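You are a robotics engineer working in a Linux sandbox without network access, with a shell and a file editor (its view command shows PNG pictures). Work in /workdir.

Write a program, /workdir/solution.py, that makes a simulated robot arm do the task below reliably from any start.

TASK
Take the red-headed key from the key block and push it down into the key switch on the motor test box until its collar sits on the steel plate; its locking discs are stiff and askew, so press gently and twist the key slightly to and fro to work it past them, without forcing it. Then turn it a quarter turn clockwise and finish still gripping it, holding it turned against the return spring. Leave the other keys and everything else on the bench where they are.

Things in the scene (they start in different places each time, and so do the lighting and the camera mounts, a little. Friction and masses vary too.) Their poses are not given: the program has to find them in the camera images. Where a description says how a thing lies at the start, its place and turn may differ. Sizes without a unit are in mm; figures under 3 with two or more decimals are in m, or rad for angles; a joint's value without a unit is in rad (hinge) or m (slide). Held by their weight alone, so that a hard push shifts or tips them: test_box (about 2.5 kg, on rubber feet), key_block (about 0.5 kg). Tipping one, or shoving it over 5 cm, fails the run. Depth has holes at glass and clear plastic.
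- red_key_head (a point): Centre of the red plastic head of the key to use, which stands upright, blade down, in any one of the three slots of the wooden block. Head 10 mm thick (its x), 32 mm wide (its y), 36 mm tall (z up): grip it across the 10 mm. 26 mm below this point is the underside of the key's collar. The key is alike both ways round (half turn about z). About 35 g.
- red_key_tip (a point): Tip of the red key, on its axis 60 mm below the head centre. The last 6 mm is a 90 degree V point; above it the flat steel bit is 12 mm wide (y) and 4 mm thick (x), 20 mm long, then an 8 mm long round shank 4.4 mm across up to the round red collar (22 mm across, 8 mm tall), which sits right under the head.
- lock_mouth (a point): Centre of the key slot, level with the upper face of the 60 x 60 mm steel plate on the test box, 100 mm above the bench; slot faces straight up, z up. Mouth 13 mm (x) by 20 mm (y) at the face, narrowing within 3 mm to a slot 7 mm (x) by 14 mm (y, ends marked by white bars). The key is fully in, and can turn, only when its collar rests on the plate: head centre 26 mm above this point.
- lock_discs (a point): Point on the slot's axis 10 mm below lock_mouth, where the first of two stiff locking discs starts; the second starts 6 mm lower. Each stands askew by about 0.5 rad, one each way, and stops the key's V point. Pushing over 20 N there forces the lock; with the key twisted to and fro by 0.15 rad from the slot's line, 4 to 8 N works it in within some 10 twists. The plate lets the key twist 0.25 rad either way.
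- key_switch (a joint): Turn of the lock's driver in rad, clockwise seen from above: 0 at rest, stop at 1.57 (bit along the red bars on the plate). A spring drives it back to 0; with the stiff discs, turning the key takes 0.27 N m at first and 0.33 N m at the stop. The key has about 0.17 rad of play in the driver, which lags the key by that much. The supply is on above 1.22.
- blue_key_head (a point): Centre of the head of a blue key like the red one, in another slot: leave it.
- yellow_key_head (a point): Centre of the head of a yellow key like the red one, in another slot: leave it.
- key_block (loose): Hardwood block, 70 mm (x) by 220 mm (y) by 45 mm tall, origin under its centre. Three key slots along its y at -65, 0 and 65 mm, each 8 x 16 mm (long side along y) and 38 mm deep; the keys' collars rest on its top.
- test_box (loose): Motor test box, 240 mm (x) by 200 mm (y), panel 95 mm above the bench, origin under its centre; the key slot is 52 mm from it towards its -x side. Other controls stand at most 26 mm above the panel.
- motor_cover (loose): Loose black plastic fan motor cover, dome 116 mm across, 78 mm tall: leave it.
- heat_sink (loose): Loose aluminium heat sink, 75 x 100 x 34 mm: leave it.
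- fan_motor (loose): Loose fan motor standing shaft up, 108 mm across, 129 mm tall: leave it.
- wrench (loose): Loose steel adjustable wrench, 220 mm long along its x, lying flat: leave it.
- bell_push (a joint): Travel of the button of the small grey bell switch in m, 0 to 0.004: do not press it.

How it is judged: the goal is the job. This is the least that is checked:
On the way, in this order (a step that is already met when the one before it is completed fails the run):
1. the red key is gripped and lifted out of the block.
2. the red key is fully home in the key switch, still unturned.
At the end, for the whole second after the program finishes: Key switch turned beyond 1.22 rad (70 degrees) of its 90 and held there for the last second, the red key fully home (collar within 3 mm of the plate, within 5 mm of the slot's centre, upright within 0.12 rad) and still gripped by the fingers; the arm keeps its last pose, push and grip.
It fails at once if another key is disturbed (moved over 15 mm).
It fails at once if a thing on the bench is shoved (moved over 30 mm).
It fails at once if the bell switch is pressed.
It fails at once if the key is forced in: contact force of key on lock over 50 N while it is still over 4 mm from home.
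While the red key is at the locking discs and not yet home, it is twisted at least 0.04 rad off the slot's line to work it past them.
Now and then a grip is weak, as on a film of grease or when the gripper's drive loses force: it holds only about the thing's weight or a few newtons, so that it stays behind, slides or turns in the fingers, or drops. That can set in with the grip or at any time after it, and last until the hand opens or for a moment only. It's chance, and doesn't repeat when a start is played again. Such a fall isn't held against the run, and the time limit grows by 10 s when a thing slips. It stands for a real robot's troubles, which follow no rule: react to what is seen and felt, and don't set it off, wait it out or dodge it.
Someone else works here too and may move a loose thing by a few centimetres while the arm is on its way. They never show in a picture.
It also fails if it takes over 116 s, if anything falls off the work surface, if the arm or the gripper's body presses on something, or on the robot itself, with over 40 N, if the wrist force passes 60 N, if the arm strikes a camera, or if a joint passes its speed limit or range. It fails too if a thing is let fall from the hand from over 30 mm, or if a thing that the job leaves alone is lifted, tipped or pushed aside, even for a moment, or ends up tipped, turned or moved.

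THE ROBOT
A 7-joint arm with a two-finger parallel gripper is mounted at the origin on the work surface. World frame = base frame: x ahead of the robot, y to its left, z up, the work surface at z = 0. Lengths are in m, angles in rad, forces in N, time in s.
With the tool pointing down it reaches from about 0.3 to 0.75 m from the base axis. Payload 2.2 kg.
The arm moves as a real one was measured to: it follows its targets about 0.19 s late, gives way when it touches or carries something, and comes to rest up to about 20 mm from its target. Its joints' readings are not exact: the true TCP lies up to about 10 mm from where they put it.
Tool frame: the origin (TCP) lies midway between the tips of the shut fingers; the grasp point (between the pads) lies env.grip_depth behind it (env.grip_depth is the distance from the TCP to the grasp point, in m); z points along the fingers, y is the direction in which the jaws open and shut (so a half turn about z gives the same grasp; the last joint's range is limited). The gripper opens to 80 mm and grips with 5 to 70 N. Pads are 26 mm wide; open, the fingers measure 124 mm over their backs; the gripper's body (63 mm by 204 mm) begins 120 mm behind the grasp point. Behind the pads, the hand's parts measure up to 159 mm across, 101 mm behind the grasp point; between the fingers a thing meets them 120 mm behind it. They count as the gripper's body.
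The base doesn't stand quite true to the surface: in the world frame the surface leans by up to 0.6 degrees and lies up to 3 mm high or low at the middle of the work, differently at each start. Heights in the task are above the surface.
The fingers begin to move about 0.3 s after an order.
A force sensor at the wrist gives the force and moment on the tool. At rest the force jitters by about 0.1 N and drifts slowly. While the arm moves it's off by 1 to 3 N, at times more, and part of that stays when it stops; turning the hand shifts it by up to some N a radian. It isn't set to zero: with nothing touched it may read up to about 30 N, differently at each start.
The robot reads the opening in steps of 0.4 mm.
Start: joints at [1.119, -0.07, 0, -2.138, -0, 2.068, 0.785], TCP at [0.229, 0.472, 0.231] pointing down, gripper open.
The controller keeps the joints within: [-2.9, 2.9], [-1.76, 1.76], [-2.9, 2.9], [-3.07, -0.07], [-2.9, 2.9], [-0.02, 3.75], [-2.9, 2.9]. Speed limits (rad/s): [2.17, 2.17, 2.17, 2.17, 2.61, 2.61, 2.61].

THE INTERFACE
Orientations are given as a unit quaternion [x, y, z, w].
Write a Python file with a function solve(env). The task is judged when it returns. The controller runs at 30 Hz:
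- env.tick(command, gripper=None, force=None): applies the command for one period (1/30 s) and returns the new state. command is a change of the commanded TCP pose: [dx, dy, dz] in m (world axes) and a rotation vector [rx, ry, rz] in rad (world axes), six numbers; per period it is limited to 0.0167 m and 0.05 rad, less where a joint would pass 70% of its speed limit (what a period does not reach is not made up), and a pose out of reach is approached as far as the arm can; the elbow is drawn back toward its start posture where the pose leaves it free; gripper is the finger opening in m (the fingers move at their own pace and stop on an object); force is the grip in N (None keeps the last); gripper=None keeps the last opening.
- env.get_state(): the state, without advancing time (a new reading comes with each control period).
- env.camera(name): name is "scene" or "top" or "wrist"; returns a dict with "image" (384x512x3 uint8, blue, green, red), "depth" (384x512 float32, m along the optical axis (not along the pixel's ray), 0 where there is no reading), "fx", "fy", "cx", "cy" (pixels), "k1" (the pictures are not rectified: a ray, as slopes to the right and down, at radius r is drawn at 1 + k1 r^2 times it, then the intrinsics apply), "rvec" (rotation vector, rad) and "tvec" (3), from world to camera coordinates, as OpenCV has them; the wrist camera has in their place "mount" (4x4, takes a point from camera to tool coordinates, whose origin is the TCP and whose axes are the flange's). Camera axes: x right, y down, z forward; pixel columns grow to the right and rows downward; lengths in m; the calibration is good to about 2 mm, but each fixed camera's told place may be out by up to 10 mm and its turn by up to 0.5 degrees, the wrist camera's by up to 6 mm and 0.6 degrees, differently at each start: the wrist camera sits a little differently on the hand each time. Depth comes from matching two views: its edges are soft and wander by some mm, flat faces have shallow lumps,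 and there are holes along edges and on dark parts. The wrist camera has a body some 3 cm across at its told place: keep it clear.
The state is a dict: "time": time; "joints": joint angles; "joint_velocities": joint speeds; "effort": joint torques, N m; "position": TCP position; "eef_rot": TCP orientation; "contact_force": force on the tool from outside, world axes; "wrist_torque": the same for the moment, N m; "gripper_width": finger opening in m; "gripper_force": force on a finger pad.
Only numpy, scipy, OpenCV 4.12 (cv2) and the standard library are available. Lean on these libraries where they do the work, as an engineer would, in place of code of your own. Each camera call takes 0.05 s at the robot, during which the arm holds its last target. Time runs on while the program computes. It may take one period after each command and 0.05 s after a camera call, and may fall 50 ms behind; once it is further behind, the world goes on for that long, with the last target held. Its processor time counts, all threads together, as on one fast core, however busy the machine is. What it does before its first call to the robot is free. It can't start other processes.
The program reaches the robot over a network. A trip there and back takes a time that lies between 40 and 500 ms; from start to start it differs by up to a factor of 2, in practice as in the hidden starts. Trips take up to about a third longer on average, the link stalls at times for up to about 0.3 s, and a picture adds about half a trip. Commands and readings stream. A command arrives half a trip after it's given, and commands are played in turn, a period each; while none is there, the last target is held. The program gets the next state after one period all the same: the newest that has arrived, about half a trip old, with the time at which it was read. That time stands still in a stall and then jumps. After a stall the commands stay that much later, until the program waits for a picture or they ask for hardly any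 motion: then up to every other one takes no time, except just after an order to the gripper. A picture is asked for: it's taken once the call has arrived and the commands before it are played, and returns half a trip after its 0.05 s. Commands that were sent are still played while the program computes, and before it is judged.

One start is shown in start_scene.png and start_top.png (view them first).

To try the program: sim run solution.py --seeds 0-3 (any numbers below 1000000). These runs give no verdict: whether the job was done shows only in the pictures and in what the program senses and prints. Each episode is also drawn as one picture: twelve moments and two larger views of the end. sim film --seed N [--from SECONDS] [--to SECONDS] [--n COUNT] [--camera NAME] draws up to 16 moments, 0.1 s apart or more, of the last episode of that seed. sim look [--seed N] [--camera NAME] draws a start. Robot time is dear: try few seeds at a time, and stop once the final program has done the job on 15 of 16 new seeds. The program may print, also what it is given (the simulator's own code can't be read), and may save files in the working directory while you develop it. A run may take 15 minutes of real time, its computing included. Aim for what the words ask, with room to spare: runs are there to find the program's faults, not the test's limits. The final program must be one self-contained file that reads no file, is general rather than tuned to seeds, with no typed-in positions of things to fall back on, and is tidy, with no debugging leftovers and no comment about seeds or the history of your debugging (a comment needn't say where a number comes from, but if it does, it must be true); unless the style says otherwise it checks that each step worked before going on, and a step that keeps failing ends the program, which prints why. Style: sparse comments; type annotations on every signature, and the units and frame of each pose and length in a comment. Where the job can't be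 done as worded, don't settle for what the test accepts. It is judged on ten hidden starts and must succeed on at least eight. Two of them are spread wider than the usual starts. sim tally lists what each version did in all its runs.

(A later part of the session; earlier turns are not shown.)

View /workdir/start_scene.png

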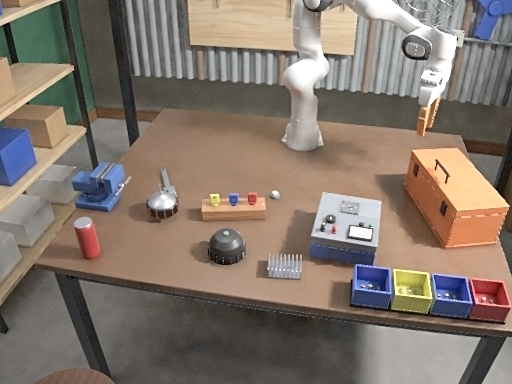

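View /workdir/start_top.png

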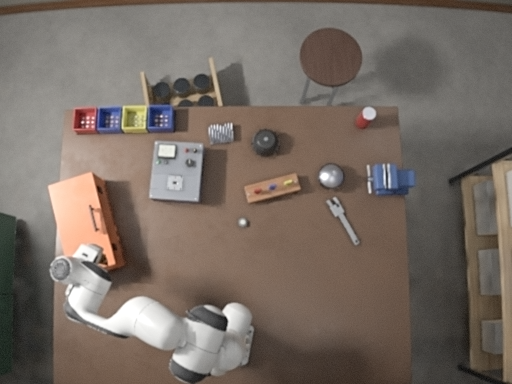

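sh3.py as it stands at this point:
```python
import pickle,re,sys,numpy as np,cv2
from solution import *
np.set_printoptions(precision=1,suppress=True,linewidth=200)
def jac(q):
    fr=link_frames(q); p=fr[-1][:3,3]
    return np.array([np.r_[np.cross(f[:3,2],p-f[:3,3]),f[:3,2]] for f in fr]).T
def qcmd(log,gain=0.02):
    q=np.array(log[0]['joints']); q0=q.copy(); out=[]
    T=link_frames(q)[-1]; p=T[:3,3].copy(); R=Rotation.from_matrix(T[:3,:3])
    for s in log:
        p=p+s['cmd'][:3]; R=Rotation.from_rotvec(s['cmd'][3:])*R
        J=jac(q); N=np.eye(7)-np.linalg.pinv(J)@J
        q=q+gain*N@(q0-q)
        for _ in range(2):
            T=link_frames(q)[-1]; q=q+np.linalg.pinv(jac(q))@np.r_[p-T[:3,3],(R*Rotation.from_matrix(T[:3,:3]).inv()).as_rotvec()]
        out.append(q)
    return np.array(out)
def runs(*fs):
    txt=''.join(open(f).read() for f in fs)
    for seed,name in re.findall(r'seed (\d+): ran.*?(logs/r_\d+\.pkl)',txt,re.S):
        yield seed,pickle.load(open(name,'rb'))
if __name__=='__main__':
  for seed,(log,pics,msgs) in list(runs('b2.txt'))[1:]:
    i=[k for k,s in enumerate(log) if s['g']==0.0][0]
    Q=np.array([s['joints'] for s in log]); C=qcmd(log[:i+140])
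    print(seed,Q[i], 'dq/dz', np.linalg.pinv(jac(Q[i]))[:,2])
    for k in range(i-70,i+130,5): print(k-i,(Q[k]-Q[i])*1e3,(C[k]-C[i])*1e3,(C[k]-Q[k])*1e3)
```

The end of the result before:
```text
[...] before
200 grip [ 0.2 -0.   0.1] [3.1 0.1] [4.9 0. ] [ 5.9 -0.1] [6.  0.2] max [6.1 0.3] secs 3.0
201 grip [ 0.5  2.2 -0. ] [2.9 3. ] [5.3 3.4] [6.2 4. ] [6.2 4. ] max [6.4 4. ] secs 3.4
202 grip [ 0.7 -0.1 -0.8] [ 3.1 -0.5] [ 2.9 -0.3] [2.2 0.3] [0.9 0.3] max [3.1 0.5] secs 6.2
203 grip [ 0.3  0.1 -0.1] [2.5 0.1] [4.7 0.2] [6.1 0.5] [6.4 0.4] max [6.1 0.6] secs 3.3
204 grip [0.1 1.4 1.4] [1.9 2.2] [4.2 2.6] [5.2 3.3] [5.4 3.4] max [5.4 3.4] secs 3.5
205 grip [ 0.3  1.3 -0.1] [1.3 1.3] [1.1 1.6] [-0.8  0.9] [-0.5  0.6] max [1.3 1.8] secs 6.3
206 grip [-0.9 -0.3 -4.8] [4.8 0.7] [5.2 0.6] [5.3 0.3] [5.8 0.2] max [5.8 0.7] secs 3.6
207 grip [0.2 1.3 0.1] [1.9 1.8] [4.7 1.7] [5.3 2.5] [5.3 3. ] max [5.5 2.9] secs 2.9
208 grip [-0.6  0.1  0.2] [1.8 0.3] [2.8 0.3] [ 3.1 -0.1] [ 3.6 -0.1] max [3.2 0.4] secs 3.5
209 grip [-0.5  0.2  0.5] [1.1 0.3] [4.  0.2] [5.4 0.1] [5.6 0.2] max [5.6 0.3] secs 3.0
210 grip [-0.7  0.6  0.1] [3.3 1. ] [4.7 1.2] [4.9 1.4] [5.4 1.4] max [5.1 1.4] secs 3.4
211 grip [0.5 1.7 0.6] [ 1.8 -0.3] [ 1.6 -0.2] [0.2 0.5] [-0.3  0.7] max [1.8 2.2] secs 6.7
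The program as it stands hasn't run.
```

```bash
cd /workdir; sim tally | tail -3; cat > sh7.py <<'E'
from sh3 import *
for seed,(log,pics,msgs) in runs(*sys.argv[1:]):
    i=[k for k,s in enumerate(log) if s['g']==0.0][0]
    P=[Pose(s['position'],Rotation.from_quat(s['eef_rot'])) for s in log[:i+600]]
    m=[x[1] for x in msgs if len(x[1])>2 and x[1][1]=='find_standing_key' and x[0]<log[i]['time']][-1][2]
    key=np.array(m[1:m.index(']')].split(),float)/1e3
    B=Rotation.from_euler('z',heading(key)).inv(); F=np.array([s['contact_force'] for s in log]); print(seed)
    for k in range(i-50,i+220,10): print('  ',k-i,B.apply(P[k].apply(.03*UP)-key+.044*UP)*1e3,B.apply(P[k].r.apply(UP))[:2]*1e3,B.apply(F[k-2:k+3].mean(0)-F[i:i+8].mean(0)),(log[k]['joints']-log[i]['joints'])[[1,3,5]]*1e3,'%.0f'%(log[k]['gripper_width']*1e3))
E
python3 sh7.py c1.txt
```

```text
version 15, solution.py: 4 runs, on seeds 212-215; peak wrist force 12 N, highest fall 0 mm, largest shift of a thing to be left alone 8 mm
version 16, dev.py: 3 runs, on seeds 202,205,211; peak wrist force 2 N, highest fall 0 mm, largest shift of a thing to be left alone 0 mm
The program as it stands hasn't run.
202
   -50 [-4.4  0.2 13.7] [-0.2  1.1] [ 0.  -0.3 -0.7] [-28.8  -8.7 -20.2] 46
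   -40 [-4.1  0.5  5.2] [-1.   0.3] [ 0.1 -0.1  0. ] [-14.2  -9.   -6. ] 46
   -30 [-4.   0.5  4.8] [-0.9  0.4] [ 0.1 -0.2  0. ] [-13.5  -9.   -4.9] 46
   -20 [-3.9  0.3  3.9] [-0.7  0.5] [ 0.  -0.1 -0.1] [-12.   -9.   -3.1] 46
   -10 [-3.4  0.1  1.6] [-1.   0.4] [ 0.5  0.1 -0.1] [-6.8 -6.8 -0.2] 46
   0 [-1.7 -0.1  0. ] [-0.8  0.3] [-0.1 -0.1  0.1] [0. 0. 0.] 46
   10 [ 0.1 -0.1 -0.8] [0.2 0.2] [ 0.   0.2 -0.2] [5.4 6.5 0. ] 46
   20 [ 0.7 -0.1 -0.9] [0.6 0.2] [ 0.   0.2 -0.2] [6.7 8.3 0. ] 38
   30 [ 0.7 -0.1 -0.8] [0.7 0.2] [ 0.1  0.1 -0.2] [6.7 8.4 0. ] 8
   40 [ 0.7 -0.1 -0.9] [0.7 0.1] [-0.1  0.1  0. ] [6.7 8.5 0. ] 8
   50 [ 0.8 -0.1 -0.8] [0.7 0.1] [-0.  -0.1 -0.3] [6.7 8.6 0. ] 8
   60 [ 1.  -0.  -0.6] [1.2 0.1] [ 0.2  0.1 -0.7] [6.7 9.1 0. ] 8
   70 [1.9 0.  0. ] [2.8 0.1] [ 0.4 -0.1 -0.4] [ 6.7 10.7 -0. ] 8
   80 [2.5 0.1 0.5] [3.9 0.1] [ 0.2 -0.1 -0.8] [ 6.7 11.8  0. ] 8
   90 [2.7 0.1 0.7] [4.3 0.1] [ 0.   0.1 -0.6] [ 6.7 12.2  0. ] 8
   100 [2.7 0.  0.7] [4.3 0.2] [ 0.1  0.2 -0.6] [ 6.7 12.2 -0. ] 8
   110 [ 3.  -0.4  1.9] [ 5.5 -0.3] [-0.4 -0.1 -0.6] [ 4.6 12.2 -0.8] 8
   120 [ 3.  -0.4  7.2] [6.3 0. ] [-0.3 -0.2 -0.5] [-4.4 12.2 -9. ] 8
   130 [ 2.8 -0.1 11.9] [6.8 0.3] [ 0.4 -0.4 -0.7] [-12.6  12.2 -16.7] 8
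   140 [ 2.7  0.  13.6] [6.9 0.4] [ 0.  -0.3 -0.8] [-15.6  12.2 -19.6] 8
   150 [ 2.7  0.  13.6] [6.9 0.5] [ 0.1 -0.2 -0.8] [-15.6  12.2 -19.6] 8
   160 [ 2.6  0.  14. ] [6.9 0.5] [ 0.1 -0.4 -0.8] [-16.3  12.2 -20.2] 8
   170 [ 2.2  0.3 20.1] [7.3 1.1] [ 0.3 -0.1 -1. ] [-27.   12.2 -30.5] 8
   180 [ 1.4  0.3 28.3] [7.3 1.5] [ 0.   0.  -0.7] [-41.3  12.2 -44.9] 8
   190 [ 0.3  0.3 36.8] [7.2 1.9] [ 0.3 -0.3 -0.4] [-56.4  12.2 -60.1] 8
   200 [-0.4  0.2 42.1] [7.3 2.2] [ 0.3 -0.2 -0.5] [-65.6  12.2 -69.2] 8
   210 [-0.5  0.1 42.9] [7.3 2.2] [ 0.3 -0.3 -0.9] [-67.2  12.2 -70.8] 8
205
   -50 [-0.2 -0.9 21.1] [3.4 6.1] [-0.2 -0.2  0.1] [-38.7   6.1 -45.8] 46
   -40 [-0.1 -0.3  7.6] [3.4 4.7] [-0.2  0.4  0.1] [-12.8   0.8 -14.5] 46
   -30 [0.  0.3 3. ] [3.  5.3] [-0.2  0.4  0. ] [-3.1  0.3 -4.6] 46
   -20 [0.2 0.8 3. ] [3.5 6.8] [-0.2  0.3 -0. ] [-3.1  0.3 -4. ] 46
   -10 [0.4 1.  2.8] [4. 8.] [-0.2  0.2 -0.2] [-2.8  0.3 -3.1] 46
   0 [0.4 1.  1.4] [4. 9.] [0. 0. 0.] [0. 0. 0.] 46
   10 [0.3 0.9 0.3] [3.9 9.8] [-0.2  0.2  0. ] [ 2.1 -0.6  2.7] 46
   20 [ 0.3  1.1 -0. ] [ 3.9 10.8] [-0.1  0.2  0.1] [ 2.6 -0.8  3.4] 37
   30 [ 0.3  1.3 -0.1] [ 4.  11.6] [-0.2  0.1  0. ] [ 2.6 -0.8  3.6] 8
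   40 [ 0.3  1.3 -0.1] [ 4.  12.4] [-0.2  0.1  0.5] [ 2.6 -0.8  3.6] 8
   50 [ 0.4  1.3 -0.1] [ 4. 13.] [-0.2  0.1  0.6] [ 2.6 -0.8  3.6] 8
   60 [ 0.4  1.3 -0.1] [ 4.  13.5] [-0.3  0.1  1. ] [ 2.6 -0.8  3.6] 8
   70 [ 0.3  1.3 -0.1] [ 4.  13.9] [-0.3  0.3  1.1] [ 2.6 -0.8  3.6] 8
   80 [ 0.4  1.3 -0.1] [ 4.  14.3] [-0.2  0.1  0.8] [ 2.6 -0.8  3.6] 8
   90 [ 0.4  1.3 -0. ] [ 4.1 14.6] [-0.3  0.  -0.1] [ 2.5 -0.8  3.6] 8
   100 [0.5 1.3 0.2] [ 4.5 14.8] [-0.5 -0.1 -0.3] [ 2.1 -0.8  3.6] 8
   110 [1.1 1.3 1.4] [ 6.7 15. ] [-0.6  0.2 -0.1] [-0.  -0.8  3.6] 8
   120 [1.2 1.4 6.5] [ 8.2 15.7] [-0.6  0.1 -0.2] [-11.   -0.8  -5.8] 8
   130 [ 0.8  1.7 10.2] [ 8.1 16.3] [-0.3  0.1 -0.3] [-19.2  -0.8 -14.1] 8
   140 [ 0.5  1.7 13.1] [ 8.2 16. ] [-0.1  0.3 -0.3] [-25.6  -0.8 -20.4] 8
   150 [ 0.5  1.7 13.2] [ 8.  15.9] [-0.4  0.2 -0.2] [-25.7  -0.8 -20.6] 8
   160 [ 0.3  1.5 13.2] [ 7.6 15.1] [-0.4  0.4 -0.3] [-26.   -0.8 -21.3] 8
   170 [-0.6  1.  17.4] [ 6.5 13.2] [-0.2 -0.1 -0.6] [-35.4  -0.8 -31.8] 8
   180 [-0.8  0.7 25.6] [ 6.2 12.1] [-0.  -0.2 -0. ] [-51.2   2.5 -51.2] 8
   190 [-0.4  0.6 33.5] [ 6.1 11.8] [-0.  -0.2 -0.1] [-64.6   8.2 -70.3] 8
   200 [ 0.   0.5 39.9] [ 6.2 11.7] [-0.1 -0.2 -0. ] [-74.8  13.5 -85.8] 8
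   210 [ 0.2  0.5 41.7] [ 6.3 11.5] [-0.1 -0.2 -0. ] [-77.8  15.1 -90.2] 8
211
   -50 [-2.8  1.1 51.8] [6.6 8.4] [-0.   0.  -0.1] [-96.1   0.  -87.3] 46
   -40 [-3.   1.3 51.1] [ 5.6 10.2] [ 0.  -0.1  0.4] [-95.    0.  -87.1] 46
   -30 [-2.1  0.9 41.5] [ 3.6 10.7] [-0.3 -0.   0.6] [-76.8   0.  -70.8] 46
   -20 [-0.7  0.5 24.4] [ 1.1 10.2] [-0.4  0.1  0.5] [-44.6  -0.  -40.9] 46
   -10 [0.2 0.4 9.2] [-1.3 10. ] [-0.3 -0.2  0.4] [-15.8  -0.  -14.4] 46
   0 [0.3 0.7 0.8] [-2.8 11.2] [-0.  0.  0.] [0. 0. 0.] 46
   10 [0.5 1.1 0.6] [-2.4 13. ] [-0.1 -0.   0. ] [0.3 0.  0.8] 46
   20 [0.5 1.3 0.6] [-2.4 14.3] [-0.1 -0.1 -0.1] [0.3 0.  0.9] 46
   30 [0.5 1.7 0.6] [-2.3 15.7] [-0.  -0.1 -0.1] [0.3 0.  0.9] 27
   40 [0.7 1.9 0.6] [-1.8 17.2] [-0.1 -0.1  0.7] [0.3 0.  1.5] 8
   50 [0.7 2.  0.6] [-1.6 18.2] [-0.1 -0.3  0.7] [0.3 0.  1.7] 8
   60 [0.8 2.2 0.6] [-1.5 19.3] [-0.  -0.3  0.8] [0.3 0.  1.9] 8
   70 [0.8 2.2 0.6] [-1.5 19.8] [-0.  -0.2  0.9] [ 0.3 -0.   1.9] 8
   80 [0.8 2.1 0.6] [-1.5 19.7] [ 0.  -0.1  1. ] [0.3 0.  1.9] 8
   90 [0.8 2.  0.6] [-1.5 18.1] [0.1 0.1 0.5] [0.3 0.1 1.9] 8
   100 [0.8 1.1 0.6] [-1.5 15.6] [ 0.  -0.1  0.2] [0.3 0.2 1.9] 8
   110 [0.9 0.3 0.6] [-1.5 13.3] [ 0.  -0.2  0.2] [0.3 0.2 1.9] 8
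   120 [ 1.6 -0.3  1.8] [ 0.4 11.6] [-0.1 -0.1  0.1] [-1.1  1.1  1.7] 8
   130 [ 1.7 -0.2  6.9] [ 1.1 11.5] [-0.1 -0.   0.1] [-10.2   2.   -7.6] 8
   140 [ 1.3  0.  11.7] [ 1.2 11.8] [-0.  -0.1  0.2] [-19.3   2.1 -16.6] 8
   150 [ 1.2  0.3 13.6] [ 1.4 11.9] [-0.  -0.3 -0.1] [-23.    2.1 -20.2] 8
   160 [ 1.2  0.3 13.6] [ 1.3 11.9] [ 0.  -0.2 -0.1] [-23.    2.1 -20.3] 8
   170 [ 1.1  0.3 13.7] [ 1.  11.9] [ 0.1 -0.4 -0.2] [-23.3   2.1 -20.8] 8
   180 [ 0.5  0.4 17.7] [ 0.6 12.2] [-0.2 -0.5 -0.1] [-30.9   2.1 -28.9] 8
   190 [-0.2  0.6 25.8] [ 0.6 12.7] [-0.2  0.2 -0.1] [-45.8   3.1 -44.8] 8
   200 [-0.3  0.7 32.5] [ 0.8 13. ] [ 0.2 -0.2 -0.2] [-56.9   5.9 -58.5] 8
   210 [-0.3  0.7 40. ] [ 0.7 13.4] [ 0.  -0.1 -0.1] [-68.5  10.4 -74.5] 8
```

```bash
cd /workdir; (cat solution.py wrap.txt stop.txt; cat <<'E'
_fh=find_held_key; _c=[0]
def find_held_key(*a):
    _c[0]+=1
    return None if _c[0]==1 else _fh(*a)
E
) > dev.py; sim run dev.py --seeds 210 > c2.txt; grep -v -e find_ -e spot_ -e END -e drawn c2.txt | cut -c1-200; sim tally | tail -2
(cat solution.py wrap.txt inj.txt; echo "_MODES={18:'mid',-218:'box',97:'box'}") > dev.py; sim run dev.py --seeds 7 > c3.txt; grep -v -e find_ -e spot_ -e END c3.txt | cut -c1-200; sim tally | tail -2; sed -n '/def fetch_key/,$p' solution.py
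```

```text
seed 210: ran (38.15 s, 0.75 s of it while the program computed)
  peaks (forces smoothed over 0.04 s; joint_speed as a share of its limit): {'wrist_N': 1.56, 'joint_speed': 0.42}
  printed:
    21.2 take_key | tip [-384.4   26.3   84.5] turn -0.31 F [-0.34 -0.09  0.33  0.  ] w 45.0 f 0
    21.2 take_key: the grip did not hold the key
    34.4 take_key | tip [-385.    25.9   52.6] turn -0.33 F [-0.12 -0.02 -0.35  0.01] w 7.1 f 60
1 run
version 17, dev.py: 1 runs, on seeds 210; peak wrist force 2 N, highest fall 0 mm, largest shift of a thing to be left alone 1 mm
The program as it stands hasn't run.
seed 7: ran (96.56 s, 0.91 s of it while the program computed)
  peaks (forces smoothed over 0.04 s; joint_speed as a share of its limit): {'wrist_N': 10.57, 'joint_speed': 0.61}
  printed:
    18.3 take_key | tip [184.1 174.8  51. ] turn 0.16 F [-0.08 -0.12 -0.21  0.05] w 7.8 f 60
    20.4 INJECT 15
    22.2 enter_lock | tip [-17.3   3.7 -63.8] turn 0.07 F [-0.23  0.37 -0.27  0.06] w 0.4 f 0
    22.2 enter_lock: the key is not seen in the fingers
    36.4 touch [-0.3   0.6  -0.74] [ 0.1 -0.1  3.9  6.2  1.4  2.5] [ 0.4 -0.8  4.4] [-0.84  0.56  0.06 -1.66  0.19  1.52 -2.08]
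    38.6 pick_up | tip [-12.3 -42.4 -22.2] turn 0.55 F [ 0.66 -0.23 -1.82 -0.01] w 8.2 f 18
    38.6 fetch_key | tip [-12.3 -42.4 -22.2] turn 0.55 F [ 0.66 -0.23 -1.82 -0.01] w 8.2 f 18
    51.9 enter_lock | tip [-0.1  2.2 15.5] turn 0.01 F [ 0.54  1.22  2.15 -0.16] w 8.2 f 18
    66.8 grip_in_lock | tip [ 2.6  1.4 18.4] turn -0.33 F [ 0.67  0.3  -0.1  -0.01] w 7.8 f 60
    66.8 regrip | tip [ 2.6  1.4 18.4] turn -0.33 F [ 0.67  0.3  -0.1  -0.01] w 7.8 f 60
    67.2 work_home | tip [ 2.4  1.4 18.4] turn -0.33 F [ 0.18  0.12  0.2  -0.  ] w 9.7 f 3
    67.2 work_home: the grip has gone weak
    72.1 grip_in_lock | tip [-0.5 -0.1 19.7] turn -0.16 F [-1.08 -0.11  0.29  0.  ] w 7.1 f 60
    72.1 regrip | tip [-0.5 -0.1 19.7] turn -0.16 F [-1.08 -0.11  0.29  0.  ] w 7.1 f 60
    81.5 work_home | tip [-1.5  0.5 34.2] turn -0.01 F [ 0.51  0.31  6.69 -0.  ] w 7.1 f 60
    88.8 grip_in_lock | tip [-2.8 -0.2 34.3] turn 0.02 F [-0.25 -0.16 -0.14  0.  ] w 7.4 f 60
    88.8 regrip | tip [-2.8 -0.2 34.3] turn 0.02 F [-0.25 -0.16 -0.14  0.  ] w 7.4 f 60
    95.0 The key is home and held turned by 1.98 rad.
    95.0 turn_key | tip [-0.3 -1.4 34.5] turn 1.98 F [-3.16 -2.04  6.22  0.15] w 7.4 f 60
seed 7 drawn, picture: /workdir/pics/film_63_7.png
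1 run
version 18, dev.py: 1 runs, on seeds 7; peak wrist force 11 N, highest fall 48 mm, largest shift of a thing to be left alone 0 mm
The program as it stands hasn't run.
    def fetch_key(self) -> None:
        """Get the key back after it has fallen."""
        arm = self.arm
        arm.focus = np.zeros(3)
        arm.hold(WIDE_WIDTH)
        key = self.search(arm.last_grip, self.locate_fallen)
        if tilt_of(key) > 1:
            self.pick_up(key.p)
        elif key.p[2] < self.lock.p[2]:
            self.stand, self.taken = key, False
        else:
            arm.move(Pose(key.p, self.lock.r) @ shift(z=-0.045))
            self.grip_in_lock()

    def pick_up(self, near: Array) -> None:
        """Lift a key lying near a world point (m) with the hand tilted, so that it can then be stood up."""
        arm = self.arm
        for _ in range(2):
            vantage = Pose(near, down(yaw_of(arm.pose))).at_height(CARRY_HEIGHT) @ shift(x=-0.07)
            view, patch = self.sight_patch(vantage, near)
            key = find_lying_key(view, patch)
            if key is None:
                raise Failure("the fallen key lies neither on its face nor on its edge")
            grasp = self.tilted_grasp(key, view)
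            if grasp is not None:
                self.pinch(key, grasp, np.median(patch, axis=0))
                stood = self.lock @ shift(z=-0.07)
                self.held = max(self.held, self.held @ shift(turn=np.pi), key=lambda h: joints_for(stood @ h.inv())[1])
                return
            grasp, laid = self.plan_shunt(key, view)
            self.pinch(key, grasp, np.median(patch, axis=0))
            release, near = laid @ self.held.inv(), laid.p
            arm.reach(release.at_height(CARRY_HEIGHT))
            arm.reach(release.at_height(release.p[2] + 0.04))
            arm.touch_down(release)
            arm.set_fingers(WIDE_WIDTH)
            arm.move(arm.reference @ shift(z=-0.05), 0.2)
        raise Setback("the key could not be laid where the tilted hand can take it")

    def sight_patch(self, hand: Pose, near: Array) -> tuple[View, Array]:
        """The view from a TCP pose and, in it, the world points (m) of the key's red part near a world point."""
        view = self.arm.look(hand)
        patch = red_patch(view, near, 0.05)
        if patch is None:
            raise Setback("the fallen key was lost from sight")
        return view, patch

    def pinch(self, key: Pose, grasp: Pose, middle: Array) -> None:
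        """Take a lying key at a TCP pose; middle is where its red part was seen (m, world)."""
        arm = self.arm
        self.held = grasp.inv() @ key
        arm.reach(grasp.at_height(CARRY_HEIGHT))
        # The joints' reading errors change with the posture, so the key is sighted again from here.
        _, patch = self.sight_patch(grasp.at_height(grasp.p[2] + 0.05), middle)
        drift = np.median(patch, axis=0) - middle
        arm.touch_down(Pose(grasp.p + drift, grasp.r))
        arm.set_fingers(0.0, PINCH_FORCE)
        span = 2 * abs(self.held.r.as_matrix()[1]) @ HEAD_HALF
        if abs(arm.width - span) > 0.005 or arm.squeeze < PINCH_FORCE / 2:
            arm.set_fingers(WIDE_WIDTH)
            raise Setback("no firm grip on the fallen key")
        arm.move(arm.reference.at_height(CARRY_HEIGHT), 0.2)

    def obstacles(self, key: Pose, view: View) -> Array:
        """World points (m) of what stands around a lying key, without the key and the robot."""
        far = self.scenery[np.linalg.norm(self.scenery[:, :2] - key.p[:2], axis=1) > 0.09]
        points = np.vstack([view.points[::3, ::3].reshape(-1, 3), far])
        points = points[(points[:, 2] > floor_under(key) + 0.009) & (points[:, 2] < CARRY_HEIGHT - 0.02)]
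        x, _, z = key.inv().apply(points).T
        points = points[((abs(x) > 0.021) | (abs(z - 0.021) > 0.045)) & (np.hypot(x, z) < 0.45)]
        return points[KDTree(points).query(points, k=6)[0][:, -1] < 0.015]

    def tilted_grasp(self, key: Pose, view: View) -> Pose | None:
        """A TCP pose for a lying key that has room and lets the arm stand the key in the lock."""
        obstacles = self.obstacles(key, view)
        for lean, roll in product((0.85, 0.75, 0.95, 0.6), (0, np.pi)):  # rad between the fingers and the key
            grasp = lying_grasp(key, tilt_of(key) - lean, roll)
            if tilt_of(grasp) < 1.02 and hand_fits(grasp, obstacles):
                stood = (self.lock @ shift(z=-0.045, turn=turn) @ key.inv() @ grasp for turn in (0, np.pi))
                if any(hand_fits(hand, np.empty((0, 3))) for hand in stood):
                    return grasp
        return None

    def plan_shunt(self, key: Pose, view: View) -> tuple[Pose, Pose]:
        """An upright TCP pose to take an awkwardly lying key, and a better pose for the key beside the plate."""
        obstacles = self.obstacles(key, view)
        grasps = (lying_grasp(key, 0, roll, back) for back, roll in product((0, 0.008, 0.016), (0, np.pi)))
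        grasps = [grasp for grasp in grasps if hand_fits(grasp, obstacles)][:2]
        plans = []
        for grasp, bearing, side in product(grasps, np.arange(8) * np.pi / 4, (1, -1)):
            spot = self.lock.apply(np.array([side * 0.064, -0.015, PLATE_RISE - key.p[2] + floor_under(key)]))
            laid = Pose(spot, Rotation.from_euler("z", bearing) * key.r)
            release = laid @ key.inv() @ grasp
            rolls = [nearest(yaw_of(p) - heading(p.p), np.pi / 4, 2 * np.pi) for p in (self.arm.pose, grasp, release)]
            plans.append((abs(np.diff(rolls)).sum(), grasp, release, laid))
        for _, grasp, release, laid in sorted(plans, key=lambda plan: plan[0]):
            if hand_fits(release, self.obstacles(laid, view)) and self.tilted_grasp(laid, view):
                return grasp, laid
        raise Failure("the key has fallen where the hand cannot get at it")


def solve(env: Any) -> None:
    try:
        Job(env).run()
    except Failure as why:
        print(f"Stopped: {why}")
```

```bash
cd /workdir; awk 'length>120' solution.py; md5sum solution.py; sim run solution.py --seeds 300-307 | tee f1.txt | grep -v drawn | cut -c1-220; sim tally | tail -1
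```

```text
a91070cf72331a31c0ef84605939542c  solution.py
seed 300: ran (45.98 s, 0.78 s of it while the program computed)
  peaks (forces smoothed over 0.04 s; joint_speed as a share of its limit): {'wrist_N': 9.33, 'joint_speed': 0.33}; upsets: ['test_box was moved 15 mm at 23.4 s']
  printed:
    The key is home and held turned by 1.98 rad.
seed 301: ran (47.29 s, 0.78 s of it while the program computed)
  peaks (forces smoothed over 0.04 s; joint_speed as a share of its limit): {'wrist_N': 9.61, 'joint_speed': 0.43}; upsets: ['test_box was moved 23 mm at 22.3 s']
  printed:
    The key is home and held turned by 1.97 rad.
seed 302: ran (45.74 s, 0.82 s of it while the program computed)
  peaks (forces smoothed over 0.04 s; joint_speed as a share of its limit): {'wrist_N': 14.8, 'joint_speed': 0.47}; upsets: ['test_box was moved 35 mm at 20.3 s']
  printed:
    The key is home and held turned by 1.98 rad.
seed 303: ran (44.53 s, 0.82 s of it while the program computed)
  peaks (forces smoothed over 0.04 s; joint_speed as a share of its limit): {'wrist_N': 12.77, 'joint_speed': 0.41}
  printed:
    The key is home and held turned by 1.97 rad.
seed 304: ran (52.49 s, 0.73 s of it while the program computed)
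  peaks (forces smoothed over 0.04 s; joint_speed as a share of its limit): {'wrist_N': 11.53, 'joint_speed': 0.45}
  printed:
    The key is home and held turned by 2.05 rad.
seed 305: ran (49.77 s, 0.73 s of it while the program computed)
  peaks (forces smoothed over 0.04 s; joint_speed as a share of its limit): {'wrist_N': 11.22, 'joint_speed': 0.48}; upsets: ['test_box was moved 32 mm at 21.5 s']
  printed:
    The key is home and held turned by 1.96 rad.
seed 306: ran (45.74 s, 0.68 s of it while the program computed)
  peaks (forces smoothed over 0.04 s; joint_speed as a share of its limit): {'wrist_N': 11.0, 'joint_speed': 0.38}; upsets: ['test_box was moved 31 mm at 20.4 s']
  printed:
    The key is home and held turned by 1.97 rad.
seed 307: ran (43.58 s, 0.7 s of it while the program computed)
  peaks (forces smoothed over 0.04 s; joint_speed as a share of its limit): {'wrist_N': 11.12, 'joint_speed': 0.39}
  printed:
    The key is home and held turned by 1.97 rad.
8 run
version 19, solution.py as it stands: 8 runs, on seeds 300-307; peak wrist force 15 N, highest fall 0 mm, largest shift of a thing to be left alone 0 mm
```

```bash
cd /workdir; sim run solution.py --seeds 308-315 | tee f2.txt | grep -v drawn | cut -c1-220; sim tally | tail -1; python3 - <<'E'
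import re,cv2,numpy as np
o=[]
for s,f in re.findall(r'seed (\d+) drawn, picture: (\S+)',open('f1.txt').read()+open('f2.txt').read()):
    im=cv2.resize(cv2.imread(f)[675:,:600],(400,300),interpolation=cv2.INTER_AREA); cv2.putText(im,s,(330,25),0,.8,(0,255,255),2); o.append(im)
cv2.imwrite('v.png',np.vstack([np.hstack(o[i:i+4]) for i in range(0,16,4)]))
E
```

View /workdir/v.png

```text
seed 308: ran (44.73 s, 0.8 s of it while the program computed)
  peaks (forces smoothed over 0.04 s; joint_speed as a share of its limit): {'wrist_N': 10.63, 'joint_speed': 0.36}; upsets: ['test_box was moved 21 mm at 21.6 s']
  printed:
    The key is home and held turned by 1.99 rad.
seed 309: ran (46.43 s, 0.84 s of it while the program computed)
  peaks (forces smoothed over 0.04 s; joint_speed as a share of its limit): {'wrist_N': 9.84, 'joint_speed': 0.33}
  printed:
    The key is home and held turned by 1.99 rad.
seed 310: ran (66.62 s, 0.78 s of it while the program computed)
  peaks (forces smoothed over 0.04 s; joint_speed as a share of its limit): {'wrist_N': 11.01, 'joint_speed': 0.39}
  printed:
    take_key: the grip did not hold the key
    The key is home and held turned by 2.03 rad.
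seed 311: ran (47.5 s, 0.78 s of it while the program computed)
  peaks (forces smoothed over 0.04 s; joint_speed as a share of its limit): {'wrist_N': 11.79, 'joint_speed': 0.39}
  printed:
    The key is home and held turned by 1.98 rad.
seed 312: ran (46.27 s, 0.74 s of it while the program computed)
  peaks (forces smoothed over 0.04 s; joint_speed as a share of its limit): {'wrist_N': 12.4, 'joint_speed': 0.45}; upsets: ['test_box was moved 31 mm at 23.3 s']
  printed:
    The key is home and held turned by 1.98 rad.
seed 313: ran (62.03 s, 0.78 s of it while the program computed)
  peaks (forces smoothed over 0.04 s; joint_speed as a share of its limit): {'wrist_N': 9.3, 'joint_speed': 0.41}; upsets: ['test_box was moved 16 mm at 4.2 s']
  printed:
    take_key: the grip did not hold the key
    The key is home and held turned by 1.99 rad.
seed 314: ran (49.46 s, 0.78 s of it while the program computed)
  peaks (forces smoothed over 0.04 s; joint_speed as a share of its limit): {'wrist_N': 11.83, 'joint_speed': 0.46}; upsets: ['test_box was moved 18 mm at 22.1 s']
  printed:
    The key is home and held turned by 1.99 rad.
seed 315: ran (75.38 s, 0.8 s of it while the program computed)
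  peaks (forces smoothed over 0.04 s; joint_speed as a share of its limit): {'wrist_N': 10.14, 'joint_speed': 0.4}
  printed:
    take_key: the grip did not hold the key
    take_key: the grip did not hold the key
    The key is home and held turned by 1.98 rad.
8 run
version 19, solution.py as it stands: 16 runs, on seeds 300-315; peak wrist force 15 N, highest fall 1 mm, largest shift of a thing to be left alone 1 mm
```

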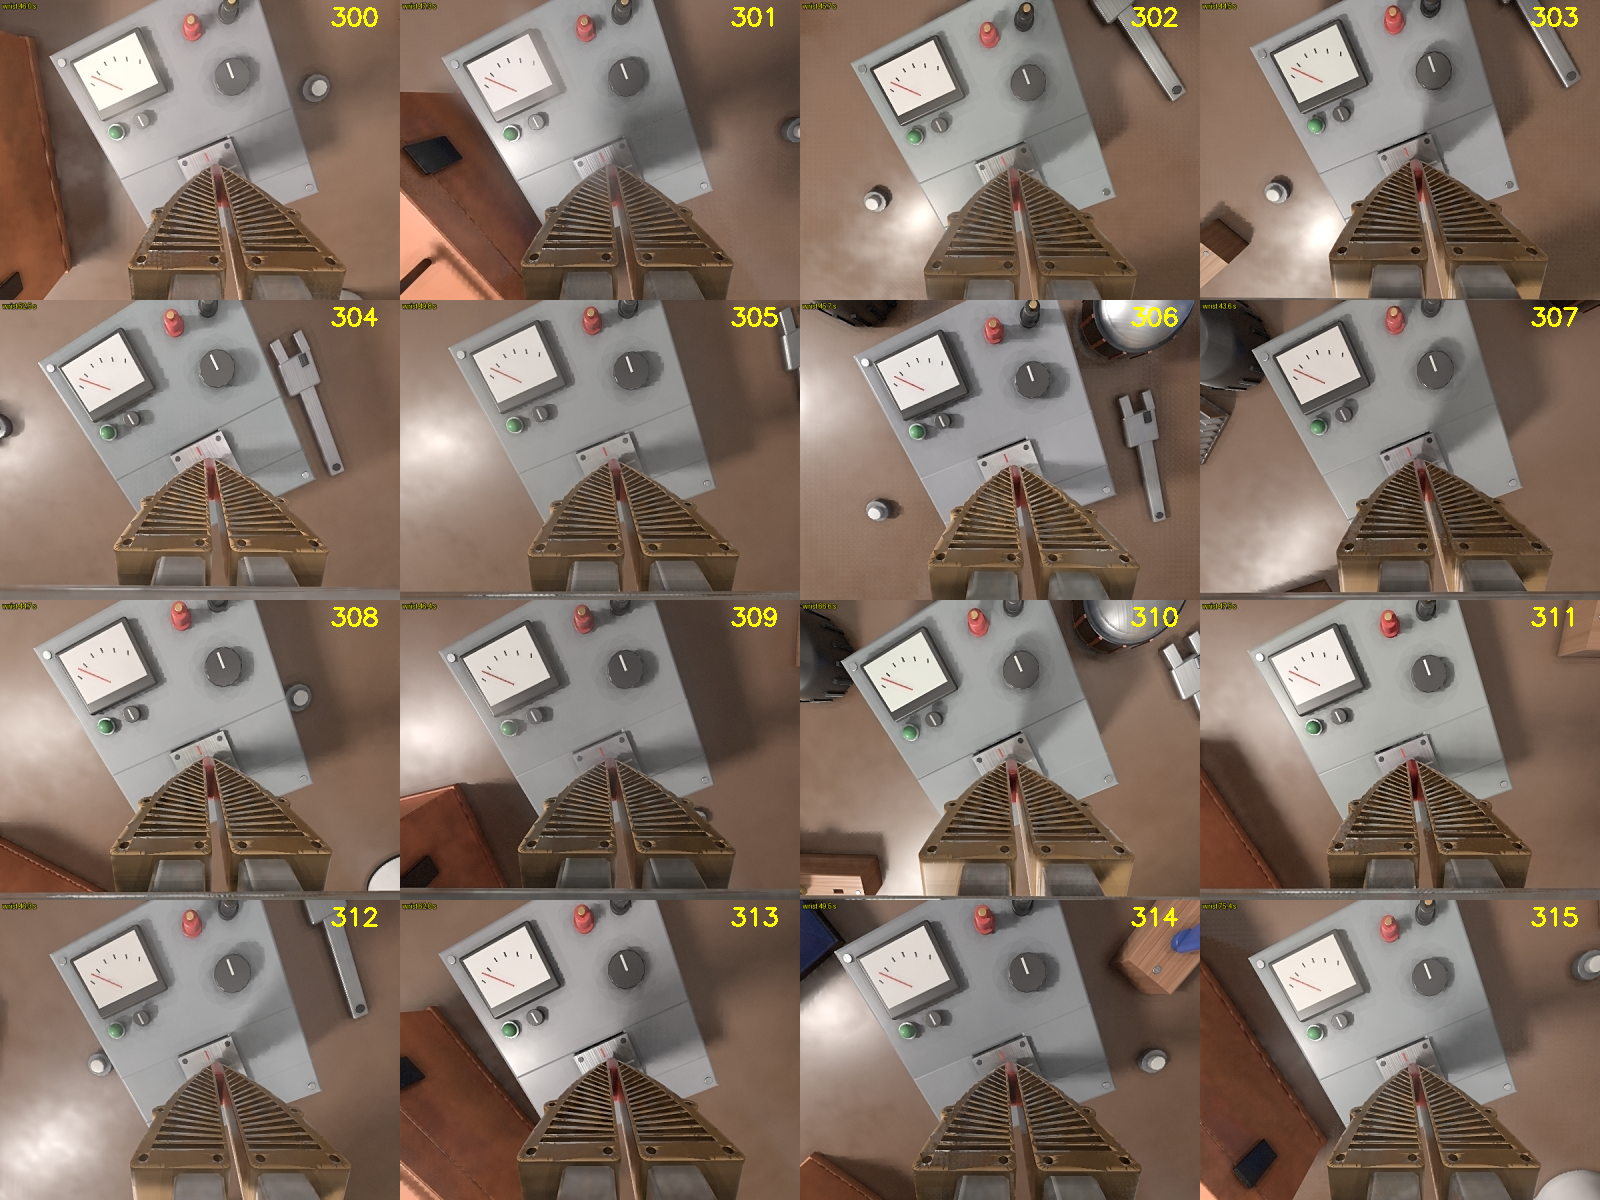

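```bash
cd /workdir; sim film --seed 315 --from 11 --to 48.5 --n 16 --camera wrist; sim film --seed 313 --from 10 --to 21 --n 12 --camera wrist; sim film --seed 310 --from 10 --to 21 --n 12 --camera wrist; python3 - <<'E'
import cv2,glob,os,numpy as np
f=sorted(glob.glob('pics/part_*'),key=os.path.getmtime)[-3:]
cv2.imwrite('v.png',cv2.imread(f[0])); cv2.imwrite('v2.png',np.vstack([cv2.imread(x) for x in f[1:]]))
E
```

View /workdir/v.png

View /workdir/v2.png

```text
picture: /workdir/pics/part_17_315.png
picture: /workdir/pics/part_18_313.png
picture: /workdir/pics/part_19_310.png
```

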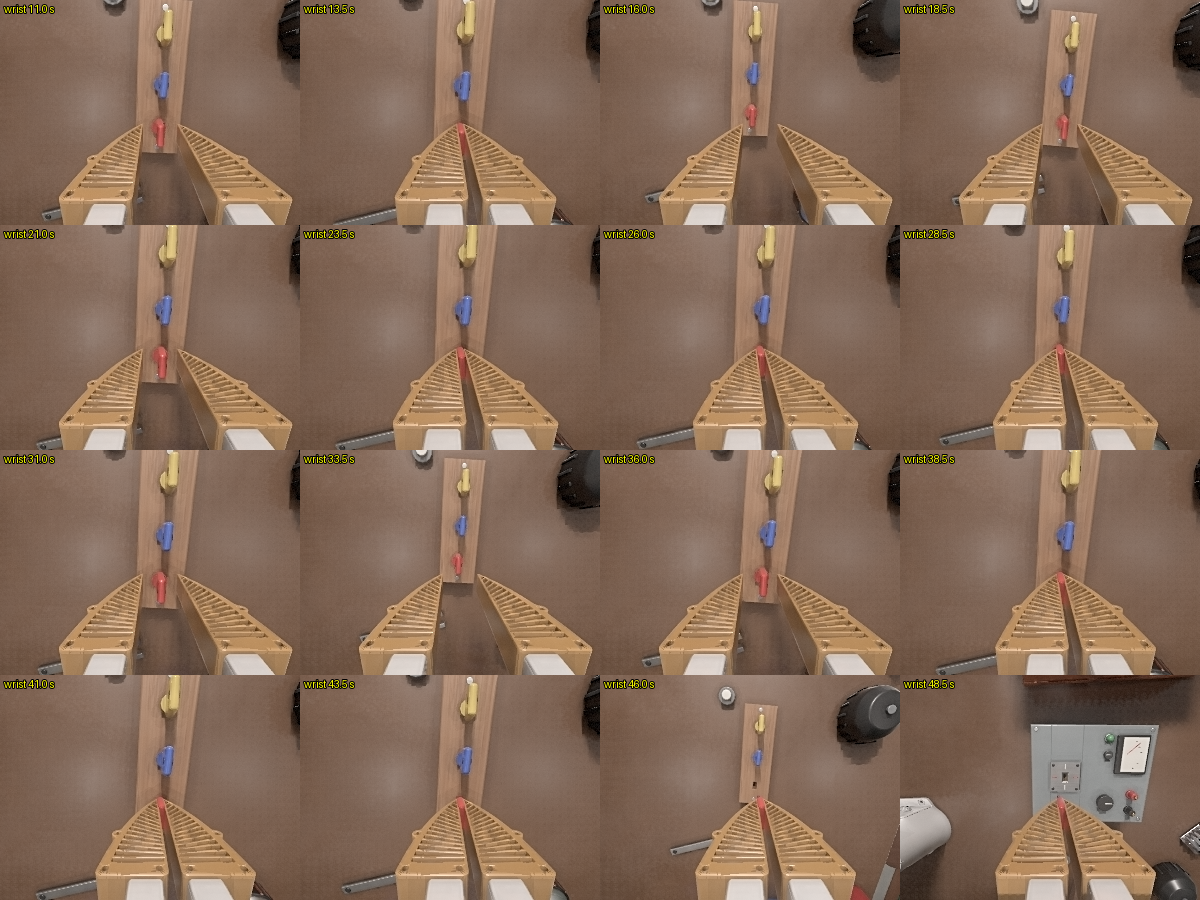

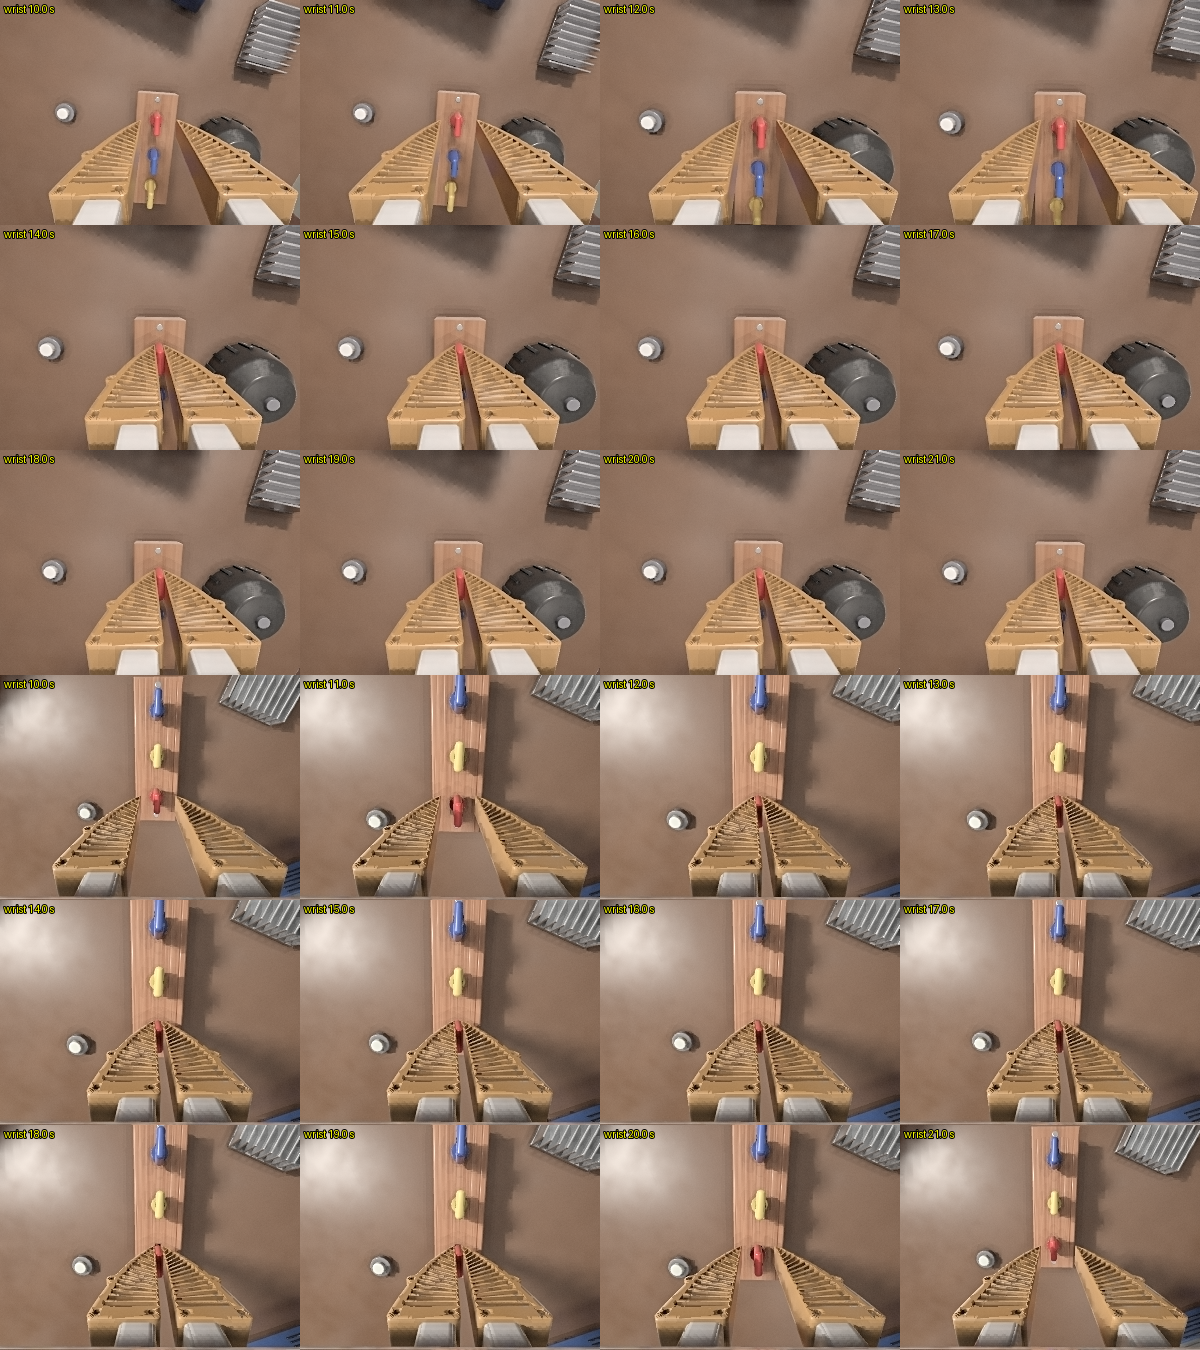

